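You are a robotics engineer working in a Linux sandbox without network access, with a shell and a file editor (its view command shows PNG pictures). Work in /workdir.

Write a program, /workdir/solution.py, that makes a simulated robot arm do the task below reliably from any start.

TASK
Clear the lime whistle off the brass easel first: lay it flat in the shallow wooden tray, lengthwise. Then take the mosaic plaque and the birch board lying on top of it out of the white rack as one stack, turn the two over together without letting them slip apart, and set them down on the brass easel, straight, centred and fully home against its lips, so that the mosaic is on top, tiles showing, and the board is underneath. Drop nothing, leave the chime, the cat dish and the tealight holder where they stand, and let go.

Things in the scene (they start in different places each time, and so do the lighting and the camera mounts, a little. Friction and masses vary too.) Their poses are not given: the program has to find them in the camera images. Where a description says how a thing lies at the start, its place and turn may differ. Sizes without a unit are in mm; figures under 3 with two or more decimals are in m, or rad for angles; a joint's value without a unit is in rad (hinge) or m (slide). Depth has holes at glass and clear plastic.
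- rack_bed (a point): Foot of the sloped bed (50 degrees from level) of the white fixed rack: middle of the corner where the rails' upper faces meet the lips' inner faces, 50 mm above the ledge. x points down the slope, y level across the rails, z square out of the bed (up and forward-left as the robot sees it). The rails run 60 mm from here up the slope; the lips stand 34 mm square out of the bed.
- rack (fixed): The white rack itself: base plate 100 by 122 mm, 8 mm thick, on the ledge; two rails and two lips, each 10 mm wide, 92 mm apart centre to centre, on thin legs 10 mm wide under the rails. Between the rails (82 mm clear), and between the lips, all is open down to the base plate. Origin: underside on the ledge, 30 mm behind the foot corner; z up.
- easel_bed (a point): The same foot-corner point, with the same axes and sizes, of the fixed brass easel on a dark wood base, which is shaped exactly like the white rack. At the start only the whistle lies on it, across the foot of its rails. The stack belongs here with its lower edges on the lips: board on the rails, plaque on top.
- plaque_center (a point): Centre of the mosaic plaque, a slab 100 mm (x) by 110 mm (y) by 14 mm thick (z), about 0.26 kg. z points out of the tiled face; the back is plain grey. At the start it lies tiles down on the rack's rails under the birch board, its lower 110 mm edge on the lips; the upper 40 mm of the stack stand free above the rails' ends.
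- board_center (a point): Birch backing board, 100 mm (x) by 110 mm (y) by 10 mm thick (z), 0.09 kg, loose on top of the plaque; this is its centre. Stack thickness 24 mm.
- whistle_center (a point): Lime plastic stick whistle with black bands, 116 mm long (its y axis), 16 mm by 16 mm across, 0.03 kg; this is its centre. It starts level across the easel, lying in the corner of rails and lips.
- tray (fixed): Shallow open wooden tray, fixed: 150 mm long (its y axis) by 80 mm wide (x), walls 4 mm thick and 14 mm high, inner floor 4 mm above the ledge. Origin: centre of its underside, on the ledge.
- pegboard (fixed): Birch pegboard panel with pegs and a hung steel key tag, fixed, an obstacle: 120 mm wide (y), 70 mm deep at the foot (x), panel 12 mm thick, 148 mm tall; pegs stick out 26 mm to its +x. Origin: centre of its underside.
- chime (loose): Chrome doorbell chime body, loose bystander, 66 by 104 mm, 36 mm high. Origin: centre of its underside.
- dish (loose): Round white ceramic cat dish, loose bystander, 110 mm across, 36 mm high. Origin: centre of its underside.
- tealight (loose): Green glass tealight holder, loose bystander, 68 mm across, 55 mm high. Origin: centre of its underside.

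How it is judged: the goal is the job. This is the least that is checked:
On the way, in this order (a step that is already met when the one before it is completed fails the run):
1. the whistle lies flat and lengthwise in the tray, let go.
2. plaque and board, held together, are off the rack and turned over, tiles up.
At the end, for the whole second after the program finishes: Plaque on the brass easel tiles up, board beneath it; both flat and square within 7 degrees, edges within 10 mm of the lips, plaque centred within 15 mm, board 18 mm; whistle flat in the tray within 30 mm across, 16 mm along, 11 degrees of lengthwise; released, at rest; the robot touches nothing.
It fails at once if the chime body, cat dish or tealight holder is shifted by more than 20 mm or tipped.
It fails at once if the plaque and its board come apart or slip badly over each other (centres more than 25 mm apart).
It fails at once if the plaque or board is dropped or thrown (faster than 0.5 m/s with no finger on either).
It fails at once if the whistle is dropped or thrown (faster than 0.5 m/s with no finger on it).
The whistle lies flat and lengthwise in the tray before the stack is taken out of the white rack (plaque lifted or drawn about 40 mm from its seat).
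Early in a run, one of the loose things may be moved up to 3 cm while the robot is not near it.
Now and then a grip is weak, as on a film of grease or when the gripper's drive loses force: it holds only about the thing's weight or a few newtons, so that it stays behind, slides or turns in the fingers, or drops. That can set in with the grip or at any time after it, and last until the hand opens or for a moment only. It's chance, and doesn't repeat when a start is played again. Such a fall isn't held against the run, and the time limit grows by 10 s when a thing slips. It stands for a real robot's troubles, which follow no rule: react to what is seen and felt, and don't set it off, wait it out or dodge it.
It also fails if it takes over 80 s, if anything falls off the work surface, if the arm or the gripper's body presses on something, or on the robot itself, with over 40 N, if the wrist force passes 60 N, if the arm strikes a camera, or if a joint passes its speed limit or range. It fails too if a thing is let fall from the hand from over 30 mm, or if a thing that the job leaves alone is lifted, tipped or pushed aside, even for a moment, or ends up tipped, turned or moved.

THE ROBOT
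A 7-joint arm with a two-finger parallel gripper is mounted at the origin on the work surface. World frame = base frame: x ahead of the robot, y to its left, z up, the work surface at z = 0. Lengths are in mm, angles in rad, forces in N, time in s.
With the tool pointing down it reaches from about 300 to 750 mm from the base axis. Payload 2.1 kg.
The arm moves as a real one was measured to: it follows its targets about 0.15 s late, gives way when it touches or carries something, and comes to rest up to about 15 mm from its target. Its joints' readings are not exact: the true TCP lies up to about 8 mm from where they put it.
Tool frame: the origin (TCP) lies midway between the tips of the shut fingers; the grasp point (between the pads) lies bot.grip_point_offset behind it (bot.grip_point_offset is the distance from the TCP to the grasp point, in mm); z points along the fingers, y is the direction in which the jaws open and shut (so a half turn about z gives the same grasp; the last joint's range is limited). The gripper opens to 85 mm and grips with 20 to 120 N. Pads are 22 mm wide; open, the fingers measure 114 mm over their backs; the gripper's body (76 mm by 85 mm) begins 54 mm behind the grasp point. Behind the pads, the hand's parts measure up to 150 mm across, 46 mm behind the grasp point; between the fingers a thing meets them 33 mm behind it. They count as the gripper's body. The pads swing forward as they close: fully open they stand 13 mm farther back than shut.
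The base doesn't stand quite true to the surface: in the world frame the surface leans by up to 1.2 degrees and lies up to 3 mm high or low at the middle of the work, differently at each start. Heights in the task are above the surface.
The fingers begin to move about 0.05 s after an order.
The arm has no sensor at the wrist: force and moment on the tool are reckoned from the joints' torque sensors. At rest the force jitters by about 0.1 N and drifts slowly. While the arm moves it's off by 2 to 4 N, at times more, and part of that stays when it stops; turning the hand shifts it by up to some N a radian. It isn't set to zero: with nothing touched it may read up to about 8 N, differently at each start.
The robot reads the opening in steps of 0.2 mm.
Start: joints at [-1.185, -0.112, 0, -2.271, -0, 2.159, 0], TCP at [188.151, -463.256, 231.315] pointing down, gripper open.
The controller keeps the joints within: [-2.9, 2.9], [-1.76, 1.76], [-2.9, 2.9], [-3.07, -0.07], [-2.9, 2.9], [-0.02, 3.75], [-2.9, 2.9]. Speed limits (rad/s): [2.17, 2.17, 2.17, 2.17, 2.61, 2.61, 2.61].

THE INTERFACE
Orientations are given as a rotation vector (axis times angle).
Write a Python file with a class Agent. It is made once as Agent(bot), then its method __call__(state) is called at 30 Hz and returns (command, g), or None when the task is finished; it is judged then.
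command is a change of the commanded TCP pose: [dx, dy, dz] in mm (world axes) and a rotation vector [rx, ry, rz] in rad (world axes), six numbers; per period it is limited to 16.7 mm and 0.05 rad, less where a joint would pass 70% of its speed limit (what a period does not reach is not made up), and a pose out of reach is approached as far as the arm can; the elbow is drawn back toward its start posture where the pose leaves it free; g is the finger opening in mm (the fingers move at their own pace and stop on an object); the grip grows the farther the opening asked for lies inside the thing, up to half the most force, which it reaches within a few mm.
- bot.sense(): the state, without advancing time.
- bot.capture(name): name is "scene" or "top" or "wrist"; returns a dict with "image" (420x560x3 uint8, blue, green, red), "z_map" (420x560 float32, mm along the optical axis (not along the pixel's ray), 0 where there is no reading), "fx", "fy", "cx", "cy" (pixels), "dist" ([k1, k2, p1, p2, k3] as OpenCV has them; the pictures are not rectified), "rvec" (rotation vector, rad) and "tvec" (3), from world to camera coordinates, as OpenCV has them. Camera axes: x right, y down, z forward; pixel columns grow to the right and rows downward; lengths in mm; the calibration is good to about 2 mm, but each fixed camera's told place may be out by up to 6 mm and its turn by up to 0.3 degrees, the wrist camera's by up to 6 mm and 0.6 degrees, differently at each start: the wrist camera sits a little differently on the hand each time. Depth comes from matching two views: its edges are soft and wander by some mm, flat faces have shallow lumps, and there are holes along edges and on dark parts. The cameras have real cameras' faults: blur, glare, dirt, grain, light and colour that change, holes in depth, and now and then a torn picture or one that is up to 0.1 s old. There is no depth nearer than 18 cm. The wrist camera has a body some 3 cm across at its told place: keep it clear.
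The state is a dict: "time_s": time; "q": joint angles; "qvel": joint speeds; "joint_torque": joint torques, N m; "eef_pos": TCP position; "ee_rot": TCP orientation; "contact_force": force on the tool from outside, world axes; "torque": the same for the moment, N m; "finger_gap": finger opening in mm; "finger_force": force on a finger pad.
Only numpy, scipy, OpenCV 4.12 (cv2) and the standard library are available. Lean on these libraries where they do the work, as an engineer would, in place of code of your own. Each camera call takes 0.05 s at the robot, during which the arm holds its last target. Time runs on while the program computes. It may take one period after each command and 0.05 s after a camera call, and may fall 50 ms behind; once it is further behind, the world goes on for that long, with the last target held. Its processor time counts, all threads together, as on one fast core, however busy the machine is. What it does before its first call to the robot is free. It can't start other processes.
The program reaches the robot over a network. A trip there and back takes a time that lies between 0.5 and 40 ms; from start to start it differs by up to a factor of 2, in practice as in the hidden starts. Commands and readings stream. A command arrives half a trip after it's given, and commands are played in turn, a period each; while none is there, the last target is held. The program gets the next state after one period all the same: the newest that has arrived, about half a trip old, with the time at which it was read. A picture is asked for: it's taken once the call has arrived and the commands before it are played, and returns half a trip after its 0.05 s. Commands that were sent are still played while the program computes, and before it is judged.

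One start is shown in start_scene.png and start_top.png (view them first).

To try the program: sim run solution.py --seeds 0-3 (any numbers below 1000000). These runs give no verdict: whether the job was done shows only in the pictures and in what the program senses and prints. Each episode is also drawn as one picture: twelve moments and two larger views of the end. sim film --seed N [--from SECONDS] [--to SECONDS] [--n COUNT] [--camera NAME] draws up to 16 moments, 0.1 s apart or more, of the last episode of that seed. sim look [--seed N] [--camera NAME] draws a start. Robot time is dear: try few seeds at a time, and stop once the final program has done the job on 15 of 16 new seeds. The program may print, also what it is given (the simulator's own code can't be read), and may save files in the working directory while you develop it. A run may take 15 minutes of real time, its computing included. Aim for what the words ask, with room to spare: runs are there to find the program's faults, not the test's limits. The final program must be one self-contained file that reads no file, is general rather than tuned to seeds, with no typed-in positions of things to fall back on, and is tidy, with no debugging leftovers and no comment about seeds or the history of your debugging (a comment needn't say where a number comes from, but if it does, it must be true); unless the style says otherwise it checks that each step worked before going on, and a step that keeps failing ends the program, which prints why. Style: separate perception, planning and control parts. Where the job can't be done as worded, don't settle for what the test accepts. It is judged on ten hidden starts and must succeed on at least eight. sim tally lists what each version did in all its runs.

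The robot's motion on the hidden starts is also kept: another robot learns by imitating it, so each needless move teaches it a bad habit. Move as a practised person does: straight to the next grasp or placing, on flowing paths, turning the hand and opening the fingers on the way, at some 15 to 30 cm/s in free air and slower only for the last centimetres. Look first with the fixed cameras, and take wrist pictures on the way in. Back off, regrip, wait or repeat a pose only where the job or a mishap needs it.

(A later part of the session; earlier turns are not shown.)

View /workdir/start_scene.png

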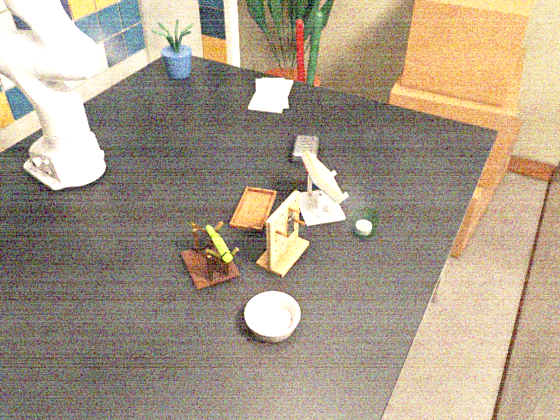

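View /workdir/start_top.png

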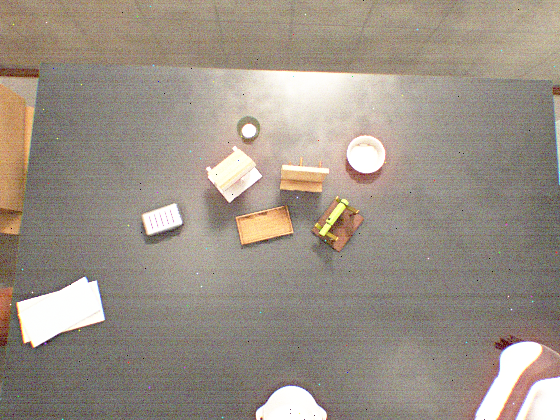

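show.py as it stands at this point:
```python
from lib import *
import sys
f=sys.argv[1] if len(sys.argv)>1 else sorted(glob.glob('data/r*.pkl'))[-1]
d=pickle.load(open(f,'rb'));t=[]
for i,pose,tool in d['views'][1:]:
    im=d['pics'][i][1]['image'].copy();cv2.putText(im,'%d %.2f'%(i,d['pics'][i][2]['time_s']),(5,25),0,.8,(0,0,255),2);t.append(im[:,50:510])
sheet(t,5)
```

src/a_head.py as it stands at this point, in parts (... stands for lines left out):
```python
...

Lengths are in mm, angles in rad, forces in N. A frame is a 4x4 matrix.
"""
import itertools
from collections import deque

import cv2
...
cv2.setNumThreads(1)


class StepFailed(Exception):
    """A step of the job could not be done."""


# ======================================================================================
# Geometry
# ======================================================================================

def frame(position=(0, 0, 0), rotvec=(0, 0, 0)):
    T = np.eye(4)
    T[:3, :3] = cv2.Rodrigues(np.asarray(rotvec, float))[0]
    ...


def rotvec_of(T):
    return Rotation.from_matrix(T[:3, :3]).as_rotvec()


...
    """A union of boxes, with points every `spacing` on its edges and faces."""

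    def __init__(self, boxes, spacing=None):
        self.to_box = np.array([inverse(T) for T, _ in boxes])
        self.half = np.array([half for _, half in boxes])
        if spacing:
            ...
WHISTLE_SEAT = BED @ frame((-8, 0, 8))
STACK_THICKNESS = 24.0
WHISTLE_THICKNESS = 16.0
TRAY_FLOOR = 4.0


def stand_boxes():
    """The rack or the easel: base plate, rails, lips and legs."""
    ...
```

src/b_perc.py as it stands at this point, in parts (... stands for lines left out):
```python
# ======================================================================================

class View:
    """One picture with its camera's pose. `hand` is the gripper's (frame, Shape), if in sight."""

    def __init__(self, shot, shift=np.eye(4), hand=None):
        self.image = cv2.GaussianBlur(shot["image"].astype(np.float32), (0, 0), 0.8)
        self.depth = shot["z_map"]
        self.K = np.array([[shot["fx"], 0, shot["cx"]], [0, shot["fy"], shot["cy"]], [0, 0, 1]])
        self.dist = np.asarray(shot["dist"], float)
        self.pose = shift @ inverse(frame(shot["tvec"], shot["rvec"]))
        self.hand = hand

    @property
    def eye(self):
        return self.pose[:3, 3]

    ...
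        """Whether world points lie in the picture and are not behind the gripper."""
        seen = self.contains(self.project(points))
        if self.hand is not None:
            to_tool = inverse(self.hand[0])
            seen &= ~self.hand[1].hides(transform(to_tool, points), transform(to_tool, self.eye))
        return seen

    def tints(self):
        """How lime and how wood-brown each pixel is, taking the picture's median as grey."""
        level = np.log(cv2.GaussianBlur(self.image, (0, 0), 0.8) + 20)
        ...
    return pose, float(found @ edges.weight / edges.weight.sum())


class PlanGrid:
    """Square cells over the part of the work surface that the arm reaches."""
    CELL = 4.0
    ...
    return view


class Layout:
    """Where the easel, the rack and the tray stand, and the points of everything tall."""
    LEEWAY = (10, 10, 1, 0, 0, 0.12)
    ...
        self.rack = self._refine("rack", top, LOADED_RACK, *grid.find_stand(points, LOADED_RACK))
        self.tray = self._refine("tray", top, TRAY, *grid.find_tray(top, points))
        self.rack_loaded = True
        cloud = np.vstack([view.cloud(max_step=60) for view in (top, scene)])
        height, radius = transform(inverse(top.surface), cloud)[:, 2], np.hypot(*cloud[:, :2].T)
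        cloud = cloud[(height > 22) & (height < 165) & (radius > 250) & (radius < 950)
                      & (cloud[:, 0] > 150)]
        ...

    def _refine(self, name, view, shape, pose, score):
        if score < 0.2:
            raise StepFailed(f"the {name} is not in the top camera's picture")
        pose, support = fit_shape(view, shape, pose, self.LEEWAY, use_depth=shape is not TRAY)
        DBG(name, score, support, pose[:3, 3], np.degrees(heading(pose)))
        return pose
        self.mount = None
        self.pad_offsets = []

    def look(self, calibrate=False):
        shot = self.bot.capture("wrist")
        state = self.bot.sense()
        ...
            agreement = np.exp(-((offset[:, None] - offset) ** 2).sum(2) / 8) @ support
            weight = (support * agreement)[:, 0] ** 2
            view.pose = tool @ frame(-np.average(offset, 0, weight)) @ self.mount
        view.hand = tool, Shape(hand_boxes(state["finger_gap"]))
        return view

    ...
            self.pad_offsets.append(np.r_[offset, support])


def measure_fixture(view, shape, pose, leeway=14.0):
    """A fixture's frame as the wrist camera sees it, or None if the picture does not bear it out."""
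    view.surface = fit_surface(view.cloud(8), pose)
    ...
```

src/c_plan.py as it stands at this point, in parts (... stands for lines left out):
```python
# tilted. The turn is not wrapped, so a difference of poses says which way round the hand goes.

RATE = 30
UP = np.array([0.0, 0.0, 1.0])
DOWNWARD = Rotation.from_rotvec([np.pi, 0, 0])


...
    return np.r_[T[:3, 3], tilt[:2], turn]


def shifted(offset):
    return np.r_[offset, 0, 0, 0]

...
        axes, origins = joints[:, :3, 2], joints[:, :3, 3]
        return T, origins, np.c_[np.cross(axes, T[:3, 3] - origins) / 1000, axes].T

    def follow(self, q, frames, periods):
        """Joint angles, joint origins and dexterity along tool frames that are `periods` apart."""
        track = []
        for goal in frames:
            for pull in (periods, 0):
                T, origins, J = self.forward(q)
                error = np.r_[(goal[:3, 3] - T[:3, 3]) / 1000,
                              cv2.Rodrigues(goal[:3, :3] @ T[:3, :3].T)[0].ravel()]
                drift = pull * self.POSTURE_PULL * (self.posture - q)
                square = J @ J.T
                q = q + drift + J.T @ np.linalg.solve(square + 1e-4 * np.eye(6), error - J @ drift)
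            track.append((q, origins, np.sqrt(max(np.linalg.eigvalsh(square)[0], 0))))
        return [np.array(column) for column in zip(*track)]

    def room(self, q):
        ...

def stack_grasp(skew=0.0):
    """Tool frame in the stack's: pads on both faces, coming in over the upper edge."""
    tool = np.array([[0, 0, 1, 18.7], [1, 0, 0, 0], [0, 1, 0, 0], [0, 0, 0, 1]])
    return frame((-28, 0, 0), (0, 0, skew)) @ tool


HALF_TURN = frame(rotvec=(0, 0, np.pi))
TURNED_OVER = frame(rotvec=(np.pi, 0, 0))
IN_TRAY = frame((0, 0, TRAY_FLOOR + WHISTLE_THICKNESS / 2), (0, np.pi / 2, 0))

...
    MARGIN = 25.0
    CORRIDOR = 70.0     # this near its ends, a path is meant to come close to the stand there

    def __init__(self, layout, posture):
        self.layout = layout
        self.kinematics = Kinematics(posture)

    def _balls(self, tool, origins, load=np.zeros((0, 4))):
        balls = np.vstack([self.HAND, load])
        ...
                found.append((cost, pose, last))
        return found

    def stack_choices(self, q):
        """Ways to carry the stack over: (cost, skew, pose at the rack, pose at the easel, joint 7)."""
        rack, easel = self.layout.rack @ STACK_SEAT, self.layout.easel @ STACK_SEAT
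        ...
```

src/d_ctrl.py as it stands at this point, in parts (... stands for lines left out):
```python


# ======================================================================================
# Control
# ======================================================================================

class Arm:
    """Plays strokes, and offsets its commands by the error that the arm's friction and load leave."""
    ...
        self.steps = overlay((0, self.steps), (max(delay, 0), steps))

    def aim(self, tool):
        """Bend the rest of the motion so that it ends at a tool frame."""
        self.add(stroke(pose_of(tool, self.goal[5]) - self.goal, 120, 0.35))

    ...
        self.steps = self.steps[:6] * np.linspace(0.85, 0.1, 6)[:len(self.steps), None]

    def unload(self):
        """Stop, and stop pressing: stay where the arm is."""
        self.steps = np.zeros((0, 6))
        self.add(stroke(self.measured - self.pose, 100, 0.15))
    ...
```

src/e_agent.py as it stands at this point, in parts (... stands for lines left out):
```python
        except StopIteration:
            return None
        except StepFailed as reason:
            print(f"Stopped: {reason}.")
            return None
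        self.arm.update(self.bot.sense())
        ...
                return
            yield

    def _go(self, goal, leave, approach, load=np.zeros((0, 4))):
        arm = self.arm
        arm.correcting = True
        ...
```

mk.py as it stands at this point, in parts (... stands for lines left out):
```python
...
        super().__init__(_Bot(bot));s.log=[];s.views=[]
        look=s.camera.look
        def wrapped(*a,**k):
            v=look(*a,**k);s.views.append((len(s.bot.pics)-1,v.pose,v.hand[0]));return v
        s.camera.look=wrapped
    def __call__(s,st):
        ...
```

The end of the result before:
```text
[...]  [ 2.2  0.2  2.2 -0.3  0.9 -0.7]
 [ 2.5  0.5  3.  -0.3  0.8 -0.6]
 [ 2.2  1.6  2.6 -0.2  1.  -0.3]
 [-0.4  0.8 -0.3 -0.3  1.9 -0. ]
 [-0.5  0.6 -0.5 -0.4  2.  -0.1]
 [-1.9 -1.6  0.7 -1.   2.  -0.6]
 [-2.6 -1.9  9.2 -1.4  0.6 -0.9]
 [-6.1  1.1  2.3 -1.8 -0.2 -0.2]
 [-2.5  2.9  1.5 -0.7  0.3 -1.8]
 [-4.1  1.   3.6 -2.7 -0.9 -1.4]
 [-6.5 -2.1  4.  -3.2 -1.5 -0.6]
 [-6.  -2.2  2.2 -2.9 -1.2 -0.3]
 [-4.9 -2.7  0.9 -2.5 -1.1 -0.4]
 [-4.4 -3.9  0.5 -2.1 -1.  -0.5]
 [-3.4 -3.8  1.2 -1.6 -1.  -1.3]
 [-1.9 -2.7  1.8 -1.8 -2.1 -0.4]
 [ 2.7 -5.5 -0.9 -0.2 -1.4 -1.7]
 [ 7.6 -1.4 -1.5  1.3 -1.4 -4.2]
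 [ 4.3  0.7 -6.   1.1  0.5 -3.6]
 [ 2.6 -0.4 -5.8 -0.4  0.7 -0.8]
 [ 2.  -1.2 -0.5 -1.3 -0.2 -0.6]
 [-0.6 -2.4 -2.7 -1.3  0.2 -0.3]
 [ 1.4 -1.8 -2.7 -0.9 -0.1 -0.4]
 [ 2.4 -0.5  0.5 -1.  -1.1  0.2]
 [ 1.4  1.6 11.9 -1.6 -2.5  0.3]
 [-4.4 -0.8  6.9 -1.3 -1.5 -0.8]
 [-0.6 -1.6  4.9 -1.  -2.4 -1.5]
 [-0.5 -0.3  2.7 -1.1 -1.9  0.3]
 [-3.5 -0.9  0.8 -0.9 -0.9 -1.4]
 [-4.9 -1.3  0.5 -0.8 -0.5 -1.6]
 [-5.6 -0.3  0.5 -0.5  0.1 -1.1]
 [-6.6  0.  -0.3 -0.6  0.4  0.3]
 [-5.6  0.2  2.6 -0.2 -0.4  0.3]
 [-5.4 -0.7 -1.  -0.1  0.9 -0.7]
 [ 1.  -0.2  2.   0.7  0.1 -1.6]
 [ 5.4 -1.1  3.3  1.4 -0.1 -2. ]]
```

```bash
cd /workdir; python3 - <<'E'
s=open('src/a_head.py').read()
s=s.replace('''class StepFailed(Exception):
    """A step of the job could not be done."""
''','''class Mishap(Exception):
    """A step went wrong, and may be tried again."""


class StepFailed(Exception):
    """A step of the job cannot be done."""
''').replace("import itertools\n","import copy\nimport itertools\n")
s=s.replace("        self.to_box =","        self.boxes = boxes\n        self.to_box =")
open('src/a_head.py','w').write(s)

s=open('src/b_perc.py').read()
s=s.replace('''    """One picture with its camera's pose. `hand` is the gripper's (frame, Shape), if in sight."""

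    def __init__(self, shot, shift=np.eye(4), hand=None):''','''    """One picture with its camera's pose."""

    def __init__(self, shot):''')
s=s.replace('''shift @ inverse(frame(shot["tvec"], shot["rvec"]))
        self.hand = hand
''','''inverse(frame(shot["tvec"], shot["rvec"]))
        self.surface = None     # a frame on the work surface, as this picture has it
        self.tool = None        # wrist pictures only: the tool frame, and the gripper's shape in it
        self.hand = None
''')
s=s.replace("inverse(self.hand[0])","inverse(self.tool)").replace("self.hand[1].hides","self.hand.hides")
s=s.replace('''    def tints(self):''','''    def by_colour(self):
        """The same view with brightness played down, so that shadows and glare make weak edges."""
        view = copy.copy(self)
        view.image = cv2.transform(self.image, np.array([[0.08] * 3, [-2, 1, 1], [0, 2, -2]]))
        return view

    def tints(self):''')
s=s.replace('''        pose, support = fit_shape(view, shape, pose, self.LEEWAY, use_depth=shape is not TRAY)''','''        pose, support = fit_fixture(view, shape, pose, self.LEEWAY)''')
s=s.replace('''class PlanGrid:''','''def fit_fixture(view, shape, pose, leeway):
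    if shape is TRAY:       # too shallow for depth
        return fit_shape(view.by_colour(), shape, pose, leeway, use_depth=False)
    return fit_shape(view, shape, pose, leeway)


class PlanGrid:''')
s=s.replace('''        cloud = np.vstack([view.cloud(max_step=60) for view in (top, scene)])
''','''        cloud = np.vstack([top.cloud(max_step=60), scene.cloud(max_step=60), glass_points(top)])
''')
s=s.replace('''class Layout:''','''def glass_points(view, height=50.0):
    """Points at `height` over the wide holes that glass leaves in the depth."""
    holes = cv2.morphologyEx((view.depth == 0).astype(np.uint8), cv2.MORPH_OPEN, np.ones((6, 6)))
    rays = copy.copy(view)
    rays.depth = np.ones_like(view.depth)
    rays = rays.points(holes > 0) - view.eye
    return view.eye + rays * (height - view.eye[2]) / rays[:, 2:]


class Layout:''')
s=s.replace("def look(self, calibrate=False):",'def look(self, calibrate=False, held_boxes=()):')
s=s.replace('''view.hand = tool, Shape(hand_boxes(state["finger_gap"]))''','''view.tool, view.hand = tool, Shape(hand_boxes(state["finger_gap"]) + list(held_boxes))''')
s=s[:s.index('def measure_fixture')]+'''def measure_fixture(view, shape, pose):
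    """A fixture's frame as the wrist camera sees it, or None if the picture does not bear it out."""
    view.surface = fit_surface(view.cloud(8), pose)
    seen, support = fit_fixture(view, shape, view.surface, (16, 16, 1.5, 0.005, 0.005, 0.06))
    DBG("fixture", seen[:3, 3], np.degrees(heading(seen)), "moved", seen[:3, 3] - pose[:3, 3], support)
    return seen if support > 0.55 else None


def consensus(frames, tolerance=4.0):
    """The newest of the frames if an earlier one agrees with it, else None."""
    agreed = any(np.linalg.norm(T[:3, 3] - frames[-1][:3, 3]) < tolerance for T in frames[:-1])
    return frames[-1] if agreed else None


def medoid(frames):
    """The frame nearest to all the others; of two, the newer."""
    return min(reversed(frames), key=lambda T: sum(np.linalg.norm(T[:3, 3] - other[:3, 3])
                                                   for other in frames))


def measure_stack(view, pose, leeway):
    """The stack's frame near `pose`, or None if it is not there."""
    seen, support = fit_shape(view, STACK, pose, leeway, use_depth=False)
    DBG("stack", (inverse(pose) @ seen)[:3, 3], np.degrees(rotvec_of(inverse(pose) @ seen)), support)
    return seen if support > 0.6 else None


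def measure_held_stack(view, held):
    """The stack's frame in the tool's, starting from `held`; wider afield if it has slipped."""
    view = copy.copy(view)
    view.hand = Shape(hand_boxes(STACK_THICKNESS))

    def fit(start):
        seen, support = fit_shape(view, STACK, view.tool @ start, (8, 8, 1, 0, 0, 0.1),
                                  use_depth=False)
        return support, inverse(view.tool) @ seen

    support, seen = fit(held)
    if support < 0.8:
        pivot = frame((0, 0, -PAD_MIDDLE))
        starts = [pivot @ frame((0, 0, slide), (0, turn, 0)) @ inverse(pivot) @ held
                  for slide in (0, 16) for turn in np.radians(np.arange(-48, 49, 12))]
        support, seen = max([(support + 0.1, seen)] + [fit(start) for start in starts],
                            key=lambda found: found[0])
    DBG("held", (inverse(held) @ seen)[:3, 3], np.degrees(rotvec_of(inverse(held) @ seen)), support)
    return seen if support > 0.7 else None


def measure_whistle(view, pose, leeway):
    """The whistle's frame near `pose`, by its outline, or None if nothing lime is there."""
    seen, support = fit_shape(view.by_colour(), WHISTLE, pose, leeway, use_depth=False)
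    axis = transform(seen, np.outer(np.linspace(-50, 50, 21), (0, 1, 0)))
    axis = axis[view.sees(axis)]
    lime = np.mean(view.sample(view.project(axis)[None], view.tints()[0]) > 0.1) if len(axis) else 0
    DBG("whistle", (inverse(pose) @ seen)[:3, 3], np.degrees(rotvec_of(inverse(pose) @ seen)), support, lime)
    return seen if support > 0.45 and lime > 0.3 else None


def locate_whistle(view, surface):
    """The whistle's frame anywhere in a view (y along it, x downward), or None."""
    lime = view.tints()[0]
    mask = cv2.morphologyEx((lime > 0.13).astype(np.uint8), cv2.MORPH_OPEN, np.ones((3, 3)))
    count, labels, stats, _ = cv2.connectedComponentsWithStats(cv2.dilate(mask, np.ones((7, 7))))
    best, strongest = None, 0.0
    for label in 1 + np.argsort(-stats[1:, cv2.CC_STAT_AREA])[:8]:
        blob = (labels == label) & (mask > 0)
        points = view.points(blob)
        height = transform(inverse(surface), points)[:, 2]
        points = points[(height > -15) & (height < 150) & (np.hypot(*points[:, :2].T) < 850)]
        if len(points) < 30:
            continue
        axis = np.linalg.svd(points - points.mean(0), full_matrices=False)[2][0]
        down = unit(axis * axis[2] - UP)
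        T = frame(points.mean(0))
        T[:3, :3] = np.c_[down, axis, np.cross(down, axis)]
        low, top, high = np.percentile(transform(inverse(T), points), (1.5, 25, 98.5), axis=0)
        size, strength = high - low, lime[blob].mean()
        DBG("blob", T[:3, 3], size, strength)
        if 85 < size[1] < 135 and size[2] < 35 and strength > strongest:
            middle = (low + high) / 2
            best, strongest = T @ frame((top[0] + WHISTLE_THICKNESS / 2, *middle[1:])), strength
    return best
'''
open('src/b_perc.py','w').write(s)

s=open('src/a_head.py').read()
s=s.replace("TRAY_FLOOR = 4.0\n","TRAY_FLOOR = 4.0\nPAD_MIDDLE = 18.7       # how far the middle of the pads lies behind the TCP\n")
s=s.replace("def frame(position","UP = np.array([0.0, 0.0, 1.0])\n\n\ndef frame(position")
s=s.replace("# ======================================================================================\n\nUP","# ======================================================================================\n\nUP")
open('src/a_head.py','w').write(s)

s=open('src/c_plan.py').read()
s=s.replace("UP = np.array([0.0, 0.0, 1.0])\n","").replace("[0, 0, 1, 18.7]","[0, 0, 1, PAD_MIDDLE]")
s=s.replace('''    def follow(self, q, frames, periods):''','''    def joint_step(self, q, J, twist, periods=1):
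        """The change of the joints for a small motion of the tool, in mm and rad."""
        drift = periods * self.POSTURE_PULL * (self.posture - q)
        error = np.r_[twist[:3] / 1000, twist[3:]] - J @ drift
        return drift + J.T @ np.linalg.solve(J @ J.T + 1e-4 * np.eye(6), error)

    def follow(self, q, frames, periods):''')
i=s.index("                error = np.r_[(goal");j=s.index("        return [np.array(column)")
s=s[:i]+'''                q = q + self.joint_step(q, J, twist_between(T, goal), pull)
            track.append((q, origins, np.linalg.svd(J, compute_uv=False)[-1]))
'''+s[j:]
s=s.replace('''def shifted(offset):''','''def twist_between(T, goal):
    """The shift and the turn, in world axes, that take a frame to `goal`."""
    return np.r_[goal[:3, 3] - T[:3, 3], rotvec_of(goal @ inverse(T))]


def twisted(T, twist):
    return frame(T[:3, 3] + twist[:3], twist[3:]) @ frame(-T[:3, 3]) @ T


def shifted(offset):''')
s=s.replace('''    def __init__(self, layout, posture):
        self.layout = layout
        self.kinematics = Kinematics(posture)
''','''    def __init__(self, layout, kinematics):
        self.layout = layout
        self.kinematics = kinematics
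''')
i=s.index("    def stack_choices");j=s.index("    def path(")
s=s[:i]+'''    def stack_moves(self, q):
        """The ways to take the stack from the rack and put it on the easel the other way up."""
        rack, easel = self.layout.rack @ STACK_SEAT, self.layout.easel @ STACK_SEAT
        moves = []
        for skew in np.radians([0, 8, -8, 16, -16]):
            takes = self.options(q, rack @ stack_grasp(skew), own_stand=1)
            puts = self.options(q, easel @ stack_grasp(-skew), own_stand=0)
            for (cost_a, take, joint), (cost_b, put, _) in itertools.product(takes, puts):
                hold = inverse(rack) @ frame_of(take)
                if (frame_of(put) @ inverse(hold))[:3, 2] @ easel[:3, 2] < 0:
                    moves.append(Move(cost_a + cost_b + 4 * abs(skew), hold, take, put, joint))
        return moves

    def whistle_moves(self, q, whistle, seated):
        """The ways to take the whistle, from the easel's corner or from elsewhere, to the tray."""
        puts = self.options(q, self.layout.tray @ IN_TRAY @ whistle_grasp())
        moves = []
        for pitch in np.radians([0, 10, 20] if seated else [0, 15, -15]):
            takes = self.options(q, whistle @ whistle_grasp(pitch), 0 if seated else None)
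            for (cost_a, take, first), (cost_b, put, last) in itertools.product(takes, puts):
                cost = cost_a + cost_b + 5 * abs(pitch) + 0.6 * abs(first - q[6]) + abs(last - first)
                moves.append(Move(cost, inverse(whistle) @ frame_of(take), take, put, last))
        return moves

    def choose(self, q, whistle, seated):
        """The pair of moves, for the whistle and the stack, with the least strain and turning."""
        pairs = list(itertools.product(self.whistle_moves(q, whistle, seated), self.stack_moves(q)))
        if not pairs:
            raise StepFailed("no grasp lies within the arm's range")
        return min(pairs, key=lambda p: p[0].cost + p[1].cost + abs(p[0].joint - p[1].joint))

'''+s[j:]
s=s.replace('''HALF_TURN = frame(rotvec=(0, 0, np.pi))
''','''# A pick and place: the tool's frame in the thing's, its poses at both ends, and the last joint's
# angle at the end that joins the other move.
Move = namedtuple("Move", "cost hold take put joint")

NO_LOAD = np.zeros((0, 4))
''').replace("load=np.zeros((0, 4))","load=NO_LOAD")
open('src/c_plan.py','w').write(s)
s=open('src/a_head.py').read()
s=s.replace("import deque","import deque, namedtuple").replace("return Rotation.from_matrix(T[:3, :3]).as_rotvec()","return Rotation.from_matrix(T[:3, :3]).as_rotvec()")
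open('src/a_head.py','w').write(s)
E
cat > src/d_ctrl.py <<'E'


# ======================================================================================
# Control
# ======================================================================================

class Arm:
    """Plays strokes. Commands lead by the joints' friction, and by whatever error still remains."""
    DELAY, LAG = 0.11, 0.048    # the arm follows after a delay and two lags, in s
    PLAY = np.array([0.003, 0.003, 0.002, 0.003, 0.024, 0.017, 0.028])  # friction's hold on each joint
    CORRECTION_TIME = 0.25
    CORRECTION_LIMIT = np.array([25, 25, 25, 0.2, 0.2, 0.3])

    def __init__(self, state, kinematics):
        self.state = state
        self.kinematics = kinematics
        self.pose = pose_of(self.tool)      # where the strokes have got to
        self.steps = np.zeros((0, 6))       # the rest of them
        self.opening = 85.0
        self.correcting = True
        self.offset = np.zeros(6)
        self.directions = np.zeros(7)
        self.commanded = self.tool
        self.sent = deque([(-np.inf, self.pose)], maxlen=20)
        self.expected = [self.pose.copy(), self.pose.copy()]
        self.forces = deque([state["contact_force"]], maxlen=3)

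    @property
    def tool(self):
        return frame(self.state["eef_pos"], self.state["ee_rot"])

    @property
    def measured(self):
        return pose_of(self.tool, self.pose[5])

    @property
    def goal(self):
        return self.pose + self.steps.sum(0)

    @property
    def force(self):
        return np.median(self.forces, 0)

    @property
    def gap(self):
        return self.state["finger_gap"]

    @property
    def grip(self):
        return self.state["finger_force"]

    @property
    def time_left(self):
        return len(self.steps) / RATE

    def is_near(self, distance, angle):
        error = self.goal - self.measured
        return np.linalg.norm(error[:3]) < distance and np.linalg.norm(error[3:]) < angle

    def add(self, steps):
        self.steps = overlay((0, self.steps), (0, steps))

    def aim(self, tool):
        """Bend the rest of the motion so that it ends at a tool frame."""
        self.add(stroke(pose_of(tool, self.goal[5]) - self.goal, 120, 0.35))

    def hurry(self):
        """Make two steps in the next period."""
        if len(self.steps) > 1:
            self.steps = np.vstack([self.steps[:2].sum(0), self.steps[2:]])

    def brake(self):
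        self.steps = self.steps[:6] * np.linspace(0.85, 0.1, 6)[:len(self.steps), None]

    def unload(self):
        """Stop, and stop pressing: stay where the arm is."""
        self.steps = stroke(self.measured - self.pose, 100, 0.1)

    def update(self, state):
        before, now = self.state["time_s"], state["time_s"]
        self.state = state
        if now <= before:
            return
        self.forces.append(state["contact_force"])
        times, dt = np.linspace(before, now, int(min(now - before, 0.5) / 0.008) + 2, retstep=True)
        for t in times[1:]:
            target = next((pose for when, pose in reversed(self.sent) if when <= t - self.DELAY),
                          self.sent[0][1])
            for stage in self.expected:
                stage += (target - stage) * (1 - np.exp(-dt / self.LAG))
                target = stage
        if self.correcting:
            error = np.clip(self.expected[1] - self.measured,
                            -self.CORRECTION_LIMIT, self.CORRECTION_LIMIT)
            share = 1 - np.exp(-min(now - before, 0.07) / self.CORRECTION_TIME)
            self.offset += share * (error - self.offset)

    def _friction_lead(self):
        """The motion of the tool that takes up each joint's play in the direction it is to move."""
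        q = self.state["q"]
        J = self.kinematics.forward(q)[2]
        if len(self.steps):
            ahead = twist_between(frame_of(self.pose), frame_of(self.pose + self.steps[:4].mean(0)))
            change = np.clip(self.kinematics.joint_step(q, J, ahead) / 0.002, -0.35, 0.35)
            self.directions = np.clip(self.directions + change, -1, 1)
        return J @ (self.PLAY * self.directions) * (1000, 1000, 1000, 1, 1, 1)

    def next_command(self):
        lead = self._friction_lead()
        if len(self.steps):
            self.pose, self.steps = self.pose + self.steps[0], self.steps[1:]
        self.sent.append((self.state["time_s"], self.pose + self.offset))
        change = twist_between(self.commanded, twisted(frame_of(self.pose + self.offset), lead))
        change /= max(np.linalg.norm(change[:3]) / 16, np.linalg.norm(change[3:]) / 0.049, 1)
        self.commanded = twisted(self.commanded, change)
        return change, self.opening
E
cat > src/e_agent.py <<'E'


# ======================================================================================
# The job
# ======================================================================================

class Agent:
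    """The steps are generators that yield once per control period."""
    TRIES = 4
    FIRM_GRIP = 30.0
    BLOCKED = 30.0              # force on the tool that no step needs
    LOOKS = (1.7, 1.2, 0.9)     # wrist pictures, in s before the end of a path; the last is a spare
    WHISTLE_OPENING, TRAY_OPENING, STACK_OPENING = 42.0, 32.0, 56.0

    def __init__(self, bot):
        self.bot = bot
        self.camera = WristCamera(bot)
        self.arm = self.layout = self.planner = None
        self.carrying = None    # thickness of the thing in the hand
        self.job = self._job()

    def __call__(self, state):
        if self.arm is None:
            self.arm = Arm(state, Kinematics(state["q"]))
        self.arm.update(state)
        try:
            next(self.job)
        except StopIteration:
            return None
        except (StepFailed, Mishap) as reason:
            print(f"Stopped: {reason}.")
            return None
        self.arm.update(self.bot.sense())
        return self.arm.next_command()

    def _job(self):
        self.camera.look(calibrate=True)
        self._survey()
        move = yield from self._clear_easel()
        yield from self._turn_stack_over(move)

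    def _survey(self):
        for tries_left in reversed(range(self.TRIES)):
            try:
                self.layout = Layout([self.bot.capture("top") for _ in range(3)],
                                     [self.bot.capture("scene")])
                break
            except Mishap:
                if not tries_left:
                    raise
        self.planner = Planner(self.layout, self.arm.kinematics)

    # ----- Motion shared by the steps ---------------------------------------------------

    def _tick(self):
        yield
        arm = self.arm
        if self.carrying and arm.gap < self.carrying - 5:
            self.carrying = None
            raise Mishap("the thing slipped out of the fingers")
        if np.linalg.norm(arm.force) > self.BLOCKED:
            arm.unload()
            for _ in range(RATE // 2):
                yield
            raise Mishap("the hand ran into something")

    def _wait(self, seconds, until=lambda: False):
        for _ in range(round(seconds * RATE)):
            if until():
                return
            yield from self._tick()

    def _run(self, time_left=0.0):
        while self.arm.time_left > time_left:
            yield from self._tick()

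    def _go(self, goal, leave, approach, load=NO_LOAD):
        arm = self.arm
        arm.correcting = True
        arm.add(self.planner.path(arm.state["q"], arm.goal, goal, leave, approach, load))

    def _look(self, **options):
        """A wrist picture on the move; a double step before and after makes up for its pause."""
        self.arm.hurry()
        yield from self._tick()
        view = self.camera.look(**options)
        self.arm.hurry()
        return view

    def _home_in(self, measure, steer, **options):
        """Steer by what `measure` finds in the wrist pictures, until two of them agree."""
        found = []
        for time_left in self.LOOKS + (self.LOOKS[-1],):
            yield from self._run(time_left)
            seen = measure((yield from self._look(**options)))
            if seen is not None:
                found.append(seen)
                agreed = consensus(found)
                steer(medoid(found) if agreed is None else agreed)
                if agreed is not None:
                    break
        return bool(found)

    def _grip(self, thickness):
        """Finish the approach and close on a thing; open and close again if the grip is weak."""
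        arm = self.arm
        yield from self._run()
        yield from self._wait(0.4, lambda: arm.is_near(4.5, 0.035))
        DBG("close", arm.goal - arm.measured)
        arm.correcting = False
        for _ in range(self.TRIES):
            arm.opening = thickness - 9
            yield from self._wait(0.8, lambda: arm.grip > self.FIRM_GRIP)
            yield from self._wait(0.07)
            DBG("closed", arm.gap, arm.grip, arm.goal - arm.measured)
            if not thickness - 4 < arm.gap < thickness + 6:
                raise Mishap("the fingers did not close on the thing")
            if arm.grip > self.FIRM_GRIP:
                self.carrying = thickness
                arm.pose = arm.measured
                return
            yield from self._release(thickness + 14)
        raise Mishap("the grip stays weak")

    def _release(self, opening):
        arm = self.arm
        self.carrying, arm.opening = None, opening
        yield from self._wait(0.6, lambda: arm.gap > opening - 6)

    def _touch(self, direction, distance, force):
        """Move on slowly until something resists with `force`. Returns whether it did."""
        arm = self.arm
        yield from self._run(0.1)
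        arm.correcting = False
        arm.add(stroke(shifted(distance * direction), 28, 0.25))
        free = arm.force

        def touching():
            return (free - arm.force) @ direction > force

        yield from self._wait(arm.time_left + 0.2, touching)
        touched = touching()
        DBG("touch", touched, arm.force - free, arm.goal - arm.measured)
        arm.unload()
        return touched

    # ----- The whistle ------------------------------------------------------------------

    def _clear_easel(self):
        """Lay the whistle in the tray and set off for the stack. Returns the stack's move."""
        whistle, seated = self.layout.easel @ WHISTLE_SEAT, True
        for tries_left in reversed(range(self.TRIES)):
            move, stack_move = self.planner.choose(self.arm.state["q"], whistle, seated)
            DBG("plan", move.cost, move.take, move.put, stack_move.cost, stack_move.take, stack_move.put)
            try:
                if seated or not self._is_in_tray(whistle):
                    yield from self._take_whistle(whistle, seated, move)
                    yield from self._lay_whistle(move)
                    self._reach_for_stack(self.layout.rack, stack_move.take, leave=75 * UP)
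                    yield from self._check_whistle()
                else:
                    self._reach_for_stack(self.layout.rack, stack_move.take, leave=np.zeros(3))
                return stack_move
            except Mishap as mishap:
                if not tries_left:
                    raise StepFailed(f"the whistle is not in the tray: {mishap}")
                print(f"Whistle: {mishap}; trying again.")
                DBG("MISHAP", mishap)
            whistle, seated = yield from self._find_whistle()

    def _take_whistle(self, whistle, seated, move):
        arm, layout = self.arm, self.layout

        def on_easel(view):
            easel = measure_fixture(view, LOADED_EASEL, layout.easel)
            if easel is None:
                return None
            seen = measure_whistle(view, easel @ WHISTLE_SEAT @ along, (0, 8, 0, 0, 0, 0))
            layout.easel = easel
            return easel @ WHISTLE_SEAT @ along if seen is None else seen

        def elsewhere(view):
            seen = locate_whistle(view, layout.surface)
            if seen is not None and seen[:3, 1] @ whistle[:3, 1] < 0:
                seen = seen @ TURNED_OVER
            return seen

        along = inverse(layout.easel @ WHISTLE_SEAT) @ whistle
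        self._go(move.take, np.zeros(3), 85 * frame_of(move.take)[:3, 2])
        arm.opening = self.WHISTLE_OPENING
        found = yield from self._home_in(on_easel if seated else elsewhere,
                                         lambda seen: arm.aim(seen @ move.hold), calibrate=True)
        if seated and not found:
            raise Mishap("the wrist camera does not find the easel")
        yield from self._grip(WHISTLE_THICKNESS)

    def _lay_whistle(self, move):
        arm, layout = self.arm, self.layout
        held = inverse(move.hold)
        above = frame(7 * UP) @ inverse(layout.tray) @ frame_of(move.put)

        def steer(tray):
            layout.tray = tray
            arm.aim(tray @ above)

        self._go(pose_of(layout.tray @ above, move.put[5]), 60 * unit(UP - 0.7 * arm.tool[:3, 2]),
                 -65 * UP, load_balls(held, (0, 50), 11))
        yield from self._home_in(lambda view: measure_fixture(view, TRAY, layout.tray), steer,
                                 held_boxes=[whistle_box(held)])
        yield from self._touch(-UP, 16, 4)
        yield from self._release(self.TRAY_OPENING)

    def _is_in_tray(self, whistle):
        T = inverse(self.layout.tray) @ whistle
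        DBG("in tray", T[:3, 3], T[:3, 1])
        return (abs(T[0, 3]) < 24 and abs(T[1, 3]) < 13 and T[2, 3] < 22
                and abs(T[1, 1]) > np.cos(np.radians(8)))

    def _check_whistle(self):
        yield from self._wait(0.75)
        for _ in range(2):
            view = yield from self._look()
            seen = measure_fixture(view, TRAY, self.layout.tray)
            tray = self.layout.tray if seen is None else seen
            whistle = measure_whistle(view, tray @ IN_TRAY, (0, 12, 16, 0.12, 0, 0))
            if whistle is not None and self._is_in_tray(self.layout.tray @ inverse(tray) @ whistle):
                self.arm.opening = self.STACK_OPENING
                return
            yield from self._wait(0.2)
        raise Mishap("it does not lie straight in the tray")

    def _find_whistle(self):
        """Back off and look for the whistle. Returns its frame and whether it is in the easel."""
        arm, layout = self.arm, self.layout
        arm.brake()
        arm.correcting = True
        if self.carrying and arm.goal[2] > 90:
            raise StepFailed("the hand is blocked while it carries the whistle")
        self.carrying, arm.opening = None, self.WHISTLE_OPENING
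        retreat = 50 * unit(UP - arm.tool[:3, 2])
        for aside in (np.zeros(3), (-90, 0, 70), (0, -np.copysign(160, arm.goal[1]), 0)):
            arm.add(stroke(shifted(retreat + aside), 220, 0.45))
            retreat = np.zeros(3)
            yield from self._run()
            yield from self._wait(0.3)
            arm.opening = 85.0
            for look in (self.camera.look, lambda: survey_view(self.bot.capture("top")),
                         lambda: survey_view(self.bot.capture("scene"))):
                whistle = locate_whistle(look(), layout.surface)
                if whistle is None:
                    continue
                x, y, z = transform(inverse(layout.easel @ WHISTLE_SEAT), whistle[:3, 3])
                if np.hypot(x, z) < 20 and abs(y) < 25:
                    return layout.easel @ WHISTLE_SEAT @ frame((0, y, 0)), True
                return whistle, False
        raise StepFailed("the whistle is not to be seen")

    # ----- The stack --------------------------------------------------------------------

    def _turn_stack_over(self, move):
        """Carry the stack from the rack to the easel. The hand is already on its way to the rack."""
        arm, layout = self.arm, self.layout
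        on_easel = False
        for tries_left in reversed(range(self.TRIES)):
            try:
                if on_easel:
                    held = yield from self._take_stack("easel", TURNED_OVER @ move.hold)
                    held = held @ TURNED_OVER
                    arm.correcting = True
                    arm.add(stroke(shifted((layout.easel @ BED)[:3, :3] @ (-15, 0, 6)), 80, 0.35))
                    yield from self._run()
                else:
                    held = yield from self._take_stack("rack", move.hold)
                    held = yield from self._carry_stack(held, move)
                    on_easel = True
                yield from self._seat_stack(layout.easel, held @ TURNED_OVER)
                yield from self._check_stack()
                return
            except Mishap as mishap:
                if not tries_left:
                    raise StepFailed(f"the stack is not on the easel: {mishap}")
                print(f"Stack: {mishap}; trying again.")
                DBG("MISHAP", mishap)
            on_easel = yield from self._return_to_stack(move)

    def _reach_for_stack(self, stand, pose, leave):
        self._go(pose, leave, 95 * (stand @ BED)[:3, 0])

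    def _take_stack(self, name, hold):
        """Home in on the stack in the rack or on the easel, and grip it. Returns its frame in the tool's."""
        arm, layout = self.arm, self.layout
        aimed = []

        def measure(view):
            stand = measure_fixture(view, LOADED_RACK, getattr(layout, name))
            if stand is None:
                return None
            setattr(layout, name, stand)
            return measure_stack(view, stand @ STACK_SEAT, (2, 14, 1, 0, 0, 0.02))

        def steer(stack):
            aimed.append(stack)
            arm.aim(stack @ hold)

        arm.opening = self.STACK_OPENING
        if not (yield from self._home_in(measure, steer, calibrate=True)):
            raise Mishap(f"the wrist camera does not find the stack on the {name}")
        yield from self._grip(STACK_THICKNESS)
        x, y, _ = transform(inverse(aimed[-1] @ hold), arm.tool[:3, 3]) @ hold[:3, :3].T
        return inverse(frame((x, y, 0)) @ hold)

    def _carry_stack(self, held, move):
        """Draw the stack out, turn it over and bring it above the easel's bed. Returns `held` anew."""
        arm, layout = self.arm, self.layout
        layout.rack_loaded = False
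        self._go(pose_of(self._above_seat(layout.easel, held @ TURNED_OVER), move.put[5]),
                 (layout.rack @ BED)[:3, :3] @ (-65, 0, 22), -70 * UP, load_balls(held, (42, 47), 14))
        yield from self._wait(0.45)
        seen = measure_held_stack((yield from self._look()), held)
        if arm.grip < self.FIRM_GRIP or (seen is not None and has_slipped(held, seen)):
            arm.brake()
            yield from self._seat_stack(layout.rack, held if seen is None else seen)
            raise Mishap("the grip does not hold the stack")

        def measure(view):
            nonlocal held
            seen = measure_held_stack(view, held)
            if seen is not None and has_slipped(held, seen):
                held = seen
                arm.aim(self._above_seat(layout.easel, held @ TURNED_OVER))
            return measure_fixture(view, STAND, layout.easel)

        def steer(easel):
            layout.easel = easel
            arm.aim(self._above_seat(easel, held @ TURNED_OVER))

        yield from self._home_in(measure, steer, held_boxes=[stack_box(held)])
        return held

    @staticmethod
    def _above_seat(stand, held):
        """The tool frame that holds the stack just short of the lips and just over the rails."""
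        return stand @ STACK_SEAT @ frame((-8, 0, 2.5)) @ inverse(held)

    def _seat_stack(self, stand, held):
        """Slide the stack home against the lips, let go and draw back."""
        arm, bed = self.arm, (stand @ BED)[:3, :3]
        arm.aim(self._above_seat(stand, held))
        yield from self._touch(unit(bed @ (1, 0, -0.3)), 22, 6)
        DBG("seat", (inverse(stand @ STACK_SEAT) @ arm.tool @ held)[:3, 3])
        yield from self._release(self.STACK_OPENING)
        arm.correcting = True
        arm.add(stroke(shifted(bed @ (-100, 0, 8)), 190, 0.5))
        yield from self._run()

    def _stack_on(self, stand):
        """The stack's frame in that of its seat on a stand, or None if it is not seen there."""
        for _ in range(2):
            view = yield from self._look()
            seen = measure_fixture(view, LOADED_RACK, stand)
            seat = (stand if seen is None else seen) @ STACK_SEAT
            stack = measure_stack(view, seat, (10, 16, 2, 0, 0, 0.1))
            if stack is not None:
                return inverse(seat) @ stack
        return None

    def _check_stack(self):
        T = yield from self._stack_on(self.layout.easel)
        if T is None or T[0, 3] < -7 or abs(T[1, 3]) > 10 or np.linalg.norm(rotvec_of(T)) > 0.08:
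            raise Mishap("the stack does not lie centred and home on the easel")

    def _return_to_stack(self, move):
        """Let go of the stack, find it and reach for it again. Returns whether it is on the easel."""
        arm, layout = self.arm, self.layout
        if self.carrying:
            raise StepFailed("the hand is blocked while it carries the stack")
        arm.brake()
        on_easel, stand = min((True, layout.easel), (False, layout.rack),
                              key=lambda s: np.linalg.norm(s[1][:3, 3] - arm.goal[:3]))
        hold = TURNED_OVER @ move.hold if on_easel else move.hold
        take = pose_of(stand @ STACK_SEAT @ hold, arm.goal[5])
        approach = 100 * (stand @ BED)[:3, 0]
        yield from self._release(self.STACK_OPENING)
        arm.correcting = True
        arm.add(stroke(take - shifted(approach) - arm.goal, 190, 0.45))
        yield from self._run()
        if (yield from self._stack_on(stand)) is None:
            raise StepFailed("the stack has fallen, and cannot be picked up as one")
        layout.rack_loaded = not on_easel
        arm.add(stroke(shifted(approach), 90, 0.6))
        return on_easel


def has_slipped(held, seen):
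    change = inverse(held) @ seen
    return np.linalg.norm(change[:3, 3]) > 5 or np.linalg.norm(rotvec_of(change)) > 0.07
E
sed -i 's/raise StepFailed(f"the {name} is not in the top/raise Mishap(f"the {name} is not in the top/' src/b_perc.py
sed -i 's/v.pose,v.hand\[0\]/v.pose,v.tool/' mk.py
python3 mk.py; sim run dev.py --seeds 1-1; cat $(ls data/r*.txt|tail -1); python3 show.py
```

```text
seed 1: ran (40.63 s, 1.42 s of it while the program computed)
  peaks (forces smoothed over 0.04 s; joint_speed as a share of its limit): {'wrist_N': 23.76, 'joint_speed': 0.7}
  printed:
    Whistle: the thing slipped out of the fingers; trying again.
    Stack: the grip does not hold the stack; trying again.
    Stack: the grip does not hold the stack; trying again.
    Stack: the grip does not hold the stack; trying again.
    Stopped: the stack is not on the easel: the fingers did not close on the thing.
    /workdir/data/r1799215840_530_87
seed 1 drawn, picture: /workdir/pics/film_11_1.png
1 run
0.00 pads 85.38 [ 3.13  4.31 -1.93] 0.83
0.00 easel 0.64 0.91 [489.72 334.23   1.42] 58.23
0.00 rack 0.55 0.85 [ 510.74 -332.02   -1.75] 64.21
0.00 tray 0.93 1.0 [518.94  99.42   0.21] 26.98
0.00 plan 2.8 [508.13 362.15  56.81   0.3   -0.17  -0.56] [519.05  99.4    6.2    0.     0.02  -1.1 ] 0.56 [ 515.4  -332.6   101.46    0.56   -0.42   -3.65] [489.9  336.11 104.72   0.67  -0.22  -0.51]
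0.00 path [(0.0, 0, np.float64(0.2964991420212653))]
4.13 pads 41.98 [ 3.33  4.37 -2.09] 0.88
4.13 fixture [496.8  323.47   3.7 ] 59.89 moved [  7.08 -10.77   2.28] 0.85
4.13 whistle [-0.   -1.68 -0.  ] [-0. -0.  0.] 0.87 1.0
4.63 pads 41.98 [ 3.42  4.41 -3.33] 0.81
4.63 fixture [501.33 324.4    4.45] 59.54 moved [4.53 0.93 0.75] 0.76
4.63 whistle [-0.   -2.72 -0.  ] [ 0.  0. -0.] 0.59 1.0
4.93 pads 41.98 [2.83 4.36 0.9 ] 0.78
4.93 fixture [501.94 324.24   4.95] 59.63 moved [ 0.61 -0.16  0.5 ] 0.7
4.93 whistle [ 0.   -2.72 -0.  ] [0. 0. 0.] 0.44 1.0
5.85 close [-1.38 -0.12  0.57 -0.01 -0.    0.  ]
6.18 closed 16.69 58.44 [-4.27 -0.72 -0.79 -0.01  0.    0.01]
6.18 path [(np.float64(1.921598720736295), 0, np.float64(0.184730139187294)), (0.8999999999999999, 30, np.float64(0.2313360973351217))]
6.85 MISHAP the thing slipped out of the fingers
7.78 blob [520.81 345.56  68.55] [ 59.86 111.98  32.06] 0.4
7.78 plan 2.27 [523.85 349.7   60.66   0.29  -0.19  -0.53] [519.05  99.4    6.2    0.     0.02  -1.1 ] 0.56 [ 515.4  -332.6   101.46    0.56   -0.42   -3.65] [499.03 327.08 108.19   0.67  -0.23  -0.47]
7.78 path [(0.0, 0, np.float64(0.170248523194963))]
8.07 pads 41.98 [ 3.53  4.38 -2.78] 0.87
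8.07 fixture [502.91 322.8    4.73] 59.91 moved [ 0.98 -1.44 -0.23] 0.8
8.07 whistle [-0.    1.17 -0.  ] [0. 0. 0.] 0.74 1.0
8.62 pads 41.98 [ 3.29  4.4  -1.66] 0.73
8.62 fixture [502.65 323.13   4.73] 59.97 moved [-0.26  0.33  0.  ] 0.78
8.62 whistle [ 0.    0.95 -0.  ] [0. 0. 0.] 0.53 1.0
9.80 close [-2.25 -0.97  0.32 -0.    0.    0.  ]
10.13 closed 16.69 58.44 [-4.51 -2.11 -1.54 -0.    0.01  0.  ]
10.13 path [(np.float64(1.4079856252942307), 0, np.float64(0.19759022436908244)), (0.8999999999999999, 30, np.float64(0.22006192192918198))]
11.07 fixture [538.41  88.41   7.51] 28.38 moved [ 19.48 -11.02   7.3 ] 0.99
11.57 fixture [533.59  87.34   5.45] 28.59 moved [-4.82 -1.06 -2.06] 0.86
11.87 fixture [530.93  87.47   5.77] 28.73 moved [-2.66  0.13  0.32] 0.91
13.63 touch False [ 0.56 -0.61  1.64] [-4.82 -1.31 -6.78  0.    0.01  0.01]
13.80 path [(0.0, 0, np.float64(0.3421159287685421))]
14.57 fixture [531.61  84.14   4.58] 28.8 moved [ 0.68 -3.33 -1.19] 0.95
14.57 whistle [ 0.   11.97  7.73] [ 0.37 -0.   -0.  ] 0.75 1.0
14.57 in tray [ 7.73 11.97 12.  ] [ 0.01  1.   -0.  ]
16.30 pads 55.97 [ 3.46  4.57 -2.45] 0.72
16.30 fixture [ 520.78 -349.35    5.24] 66.94 moved [ 10.03 -17.34   6.99] 0.65
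16.30 stack [-1.91  1.2   3.66] [ 0.   -0.   -0.31] 0.86
16.80 pads 55.97 [ 3.16  4.36 -2.7 ] 0.85
16.80 fixture [ 516.05 -349.41    2.8 ] 66.75 moved [-4.73 -0.06 -2.44] 0.81
16.80 stack [ 0.96 -0.6  -0.26] [ 0.    0.   -0.44] 0.95
17.10 pads 55.97 [ 3.45  4.38 -2.52] 0.91
17.10 fixture [ 515.33 -349.66    2.22] 66.38 moved [-0.71 -0.25 -0.58] 0.75
17.10 stack [-2.57  0.59 -0.21] [-0.   -0.    0.24] 0.96
17.21 pads 55.97 [ 3.38  4.39 -2.58] 0.91
17.21 fixture [ 515.43 -349.06    2.03] 66.41 moved [ 0.09  0.61 -0.18] 0.68
17.21 stack [2.69 1.4  0.02] [0.   0.   0.62] 0.77
18.02 close [ 1.35  1.19  0.91  0.   -0.01  0.  ]
18.39 closed 23.37 59.28 [ 0.93  3.67 -5.69  0.01  0.01  0.01]
18.39 path [(0.0, 0, np.float64(0.42238967885848866))]
18.89 held [-25.73  25.32  -0.28] [ 0.   -0.   43.09] 0.84
20.79 touch True [-7.06 -0.66  5.08] [ 12.93  -1.42 -14.68   0.01  -0.03   0.  ]
20.79 seat [-1.43 12.64  2.71]
22.06 MISHAP the grip does not hold the stack
23.23 fixture [ 514.99 -349.93    1.53] 65.87 moved [-0.43 -0.88 -0.5 ] 0.68
23.23 stack [29.73 -0.53  2.02] [-0.   -0.   -2.52] 0.75
23.32 pads 55.97 [ 3.28  4.3  -2.98] 0.88
23.32 fixture [ 514.72 -350.57    1.55] 66.53 moved [-0.7  -1.52 -0.49] 0.74
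23.32 stack [ 1.32 -1.13 -0.41] [ 0.  -0.  -0.4] 0.66
23.82 pads 55.97 [ 3.12  4.32 -1.83] 0.84
23.82 fixture [ 515.62 -348.36    1.63] 66.81 moved [0.9  2.22 0.08] 0.72
23.82 stack [ 2.28 -0.91 -0.08] [-0.   -0.   -2.39] 0.63
25.39 close [ 4.68  0.32 -1.62  0.01 -0.01 -0.  ]
25.76 closed 23.37 59.56 [ 3.06 -0.53 -0.89  0.01 -0.01 -0.  ]
25.76 path [(np.float64(0.07337148149726147), 0, np.float64(0.43023929756497165))]
26.26 held [-4.61 13.82 -0.56] [ 0.    0.   29.42] 0.86
27.93 touch True [-6.75  1.89  6.86] [ 19.42  -1.98 -13.36   0.    -0.01   0.  ]
27.93 seat [-1.15 18.58 -0.03]
29.20 MISHAP the grip does not hold the stack
30.13 fixture [ 515.22 -350.38    1.66] 66.06 moved [-0.4  -2.02  0.03] 0.67
30.13 stack [22.52  2.5   1.82] [-0.    0.    2.39] 0.7
30.23 pads 55.97 [ 3.21  4.33 -2.2 ] 0.8
30.23 fixture [ 515.07 -350.03    1.51] 66.34 moved [-0.56 -1.67 -0.12] 0.7
30.23 stack [ 1.04 -1.59 -0.55] [ 0.   -0.   -0.55] 0.61
30.73 pads 55.97 [ 3.27  4.34 -2.56] 0.89
30.73 fixture [ 515.81 -349.37    1.45] 66.95 moved [ 0.74  0.66 -0.06] 0.74
30.73 stack [ 2.8  -2.06 -0.06] [-0.   -0.   -1.02] 0.69
32.17 close [ 3.42  1.54 -2.41  0.01 -0.    0.01]
32.53 closed 23.37 59.72 [ 3.22  0.05 -1.4   0.01 -0.    0.01]
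32.53 path [(np.float64(0.7082006229527025), 0, np.float64(0.4372348573115592))]
33.03 held [-3.78  5.6  -0.06] [-0.   -0.   31.98] 0.86
34.23 touch True [-0.42  0.59  6.98] [ 10.39  -4.61 -29.55  -0.03   0.01  -0.02]
34.23 seat [-10.1   11.21  14.83]
35.49 MISHAP the grip does not hold the stack
36.46 fixture [ 515.51 -349.24    1.77] 66.74 moved [-0.3   0.13  0.31] 0.7
36.46 stack [11.81 -0.76  0.2 ] [ 0.    0.   -0.93] 0.61
36.56 pads 55.97 [ 3.29  4.33 -2.86] 0.89
36.56 fixture [ 515.57 -348.77    1.63] 66.92 moved [-0.24  0.61  0.18] 0.66
36.56 stack [0.16 0.1  0.02] [-0.   -0.   -0.12] 0.55
37.06 pads 55.97 [ 3.24  4.31 -3.1 ] 0.88
37.06 fixture [ 515.72 -349.34    1.49] 67.0 moved [ 0.15 -0.57 -0.14] 0.72
37.06 stack [ 0.27 -0.18  0.24] [-0.    0.    0.63] 0.61
37.37 pads 55.97 [ 3.32  4.36 -2.88] 0.86
37.37 fixture [ 516.24 -348.88    1.8 ] 66.06 moved [0.52 0.46 0.31] 0.64
37.37 stack [-1.03 -8.7  -0.75] [ 0.   -0.    0.16] 0.34
37.47 pads 55.97 [ 3.35  4.38 -2.72] 0.91
37.47 fixture [ 515.81 -350.78    2.11] 66.27 moved [-0.43 -1.9   0.31] 0.74
37.47 stack [-0.48 -9.87 -0.04] [ 0.    0.   -0.49] 0.55
38.37 close [ 3.24  1.23 -2.65  0.01  0.    0.01]
39.23 closed 14.95 1.08 [ 3.57  2.23 -0.53  0.01  0.    0.01]
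```

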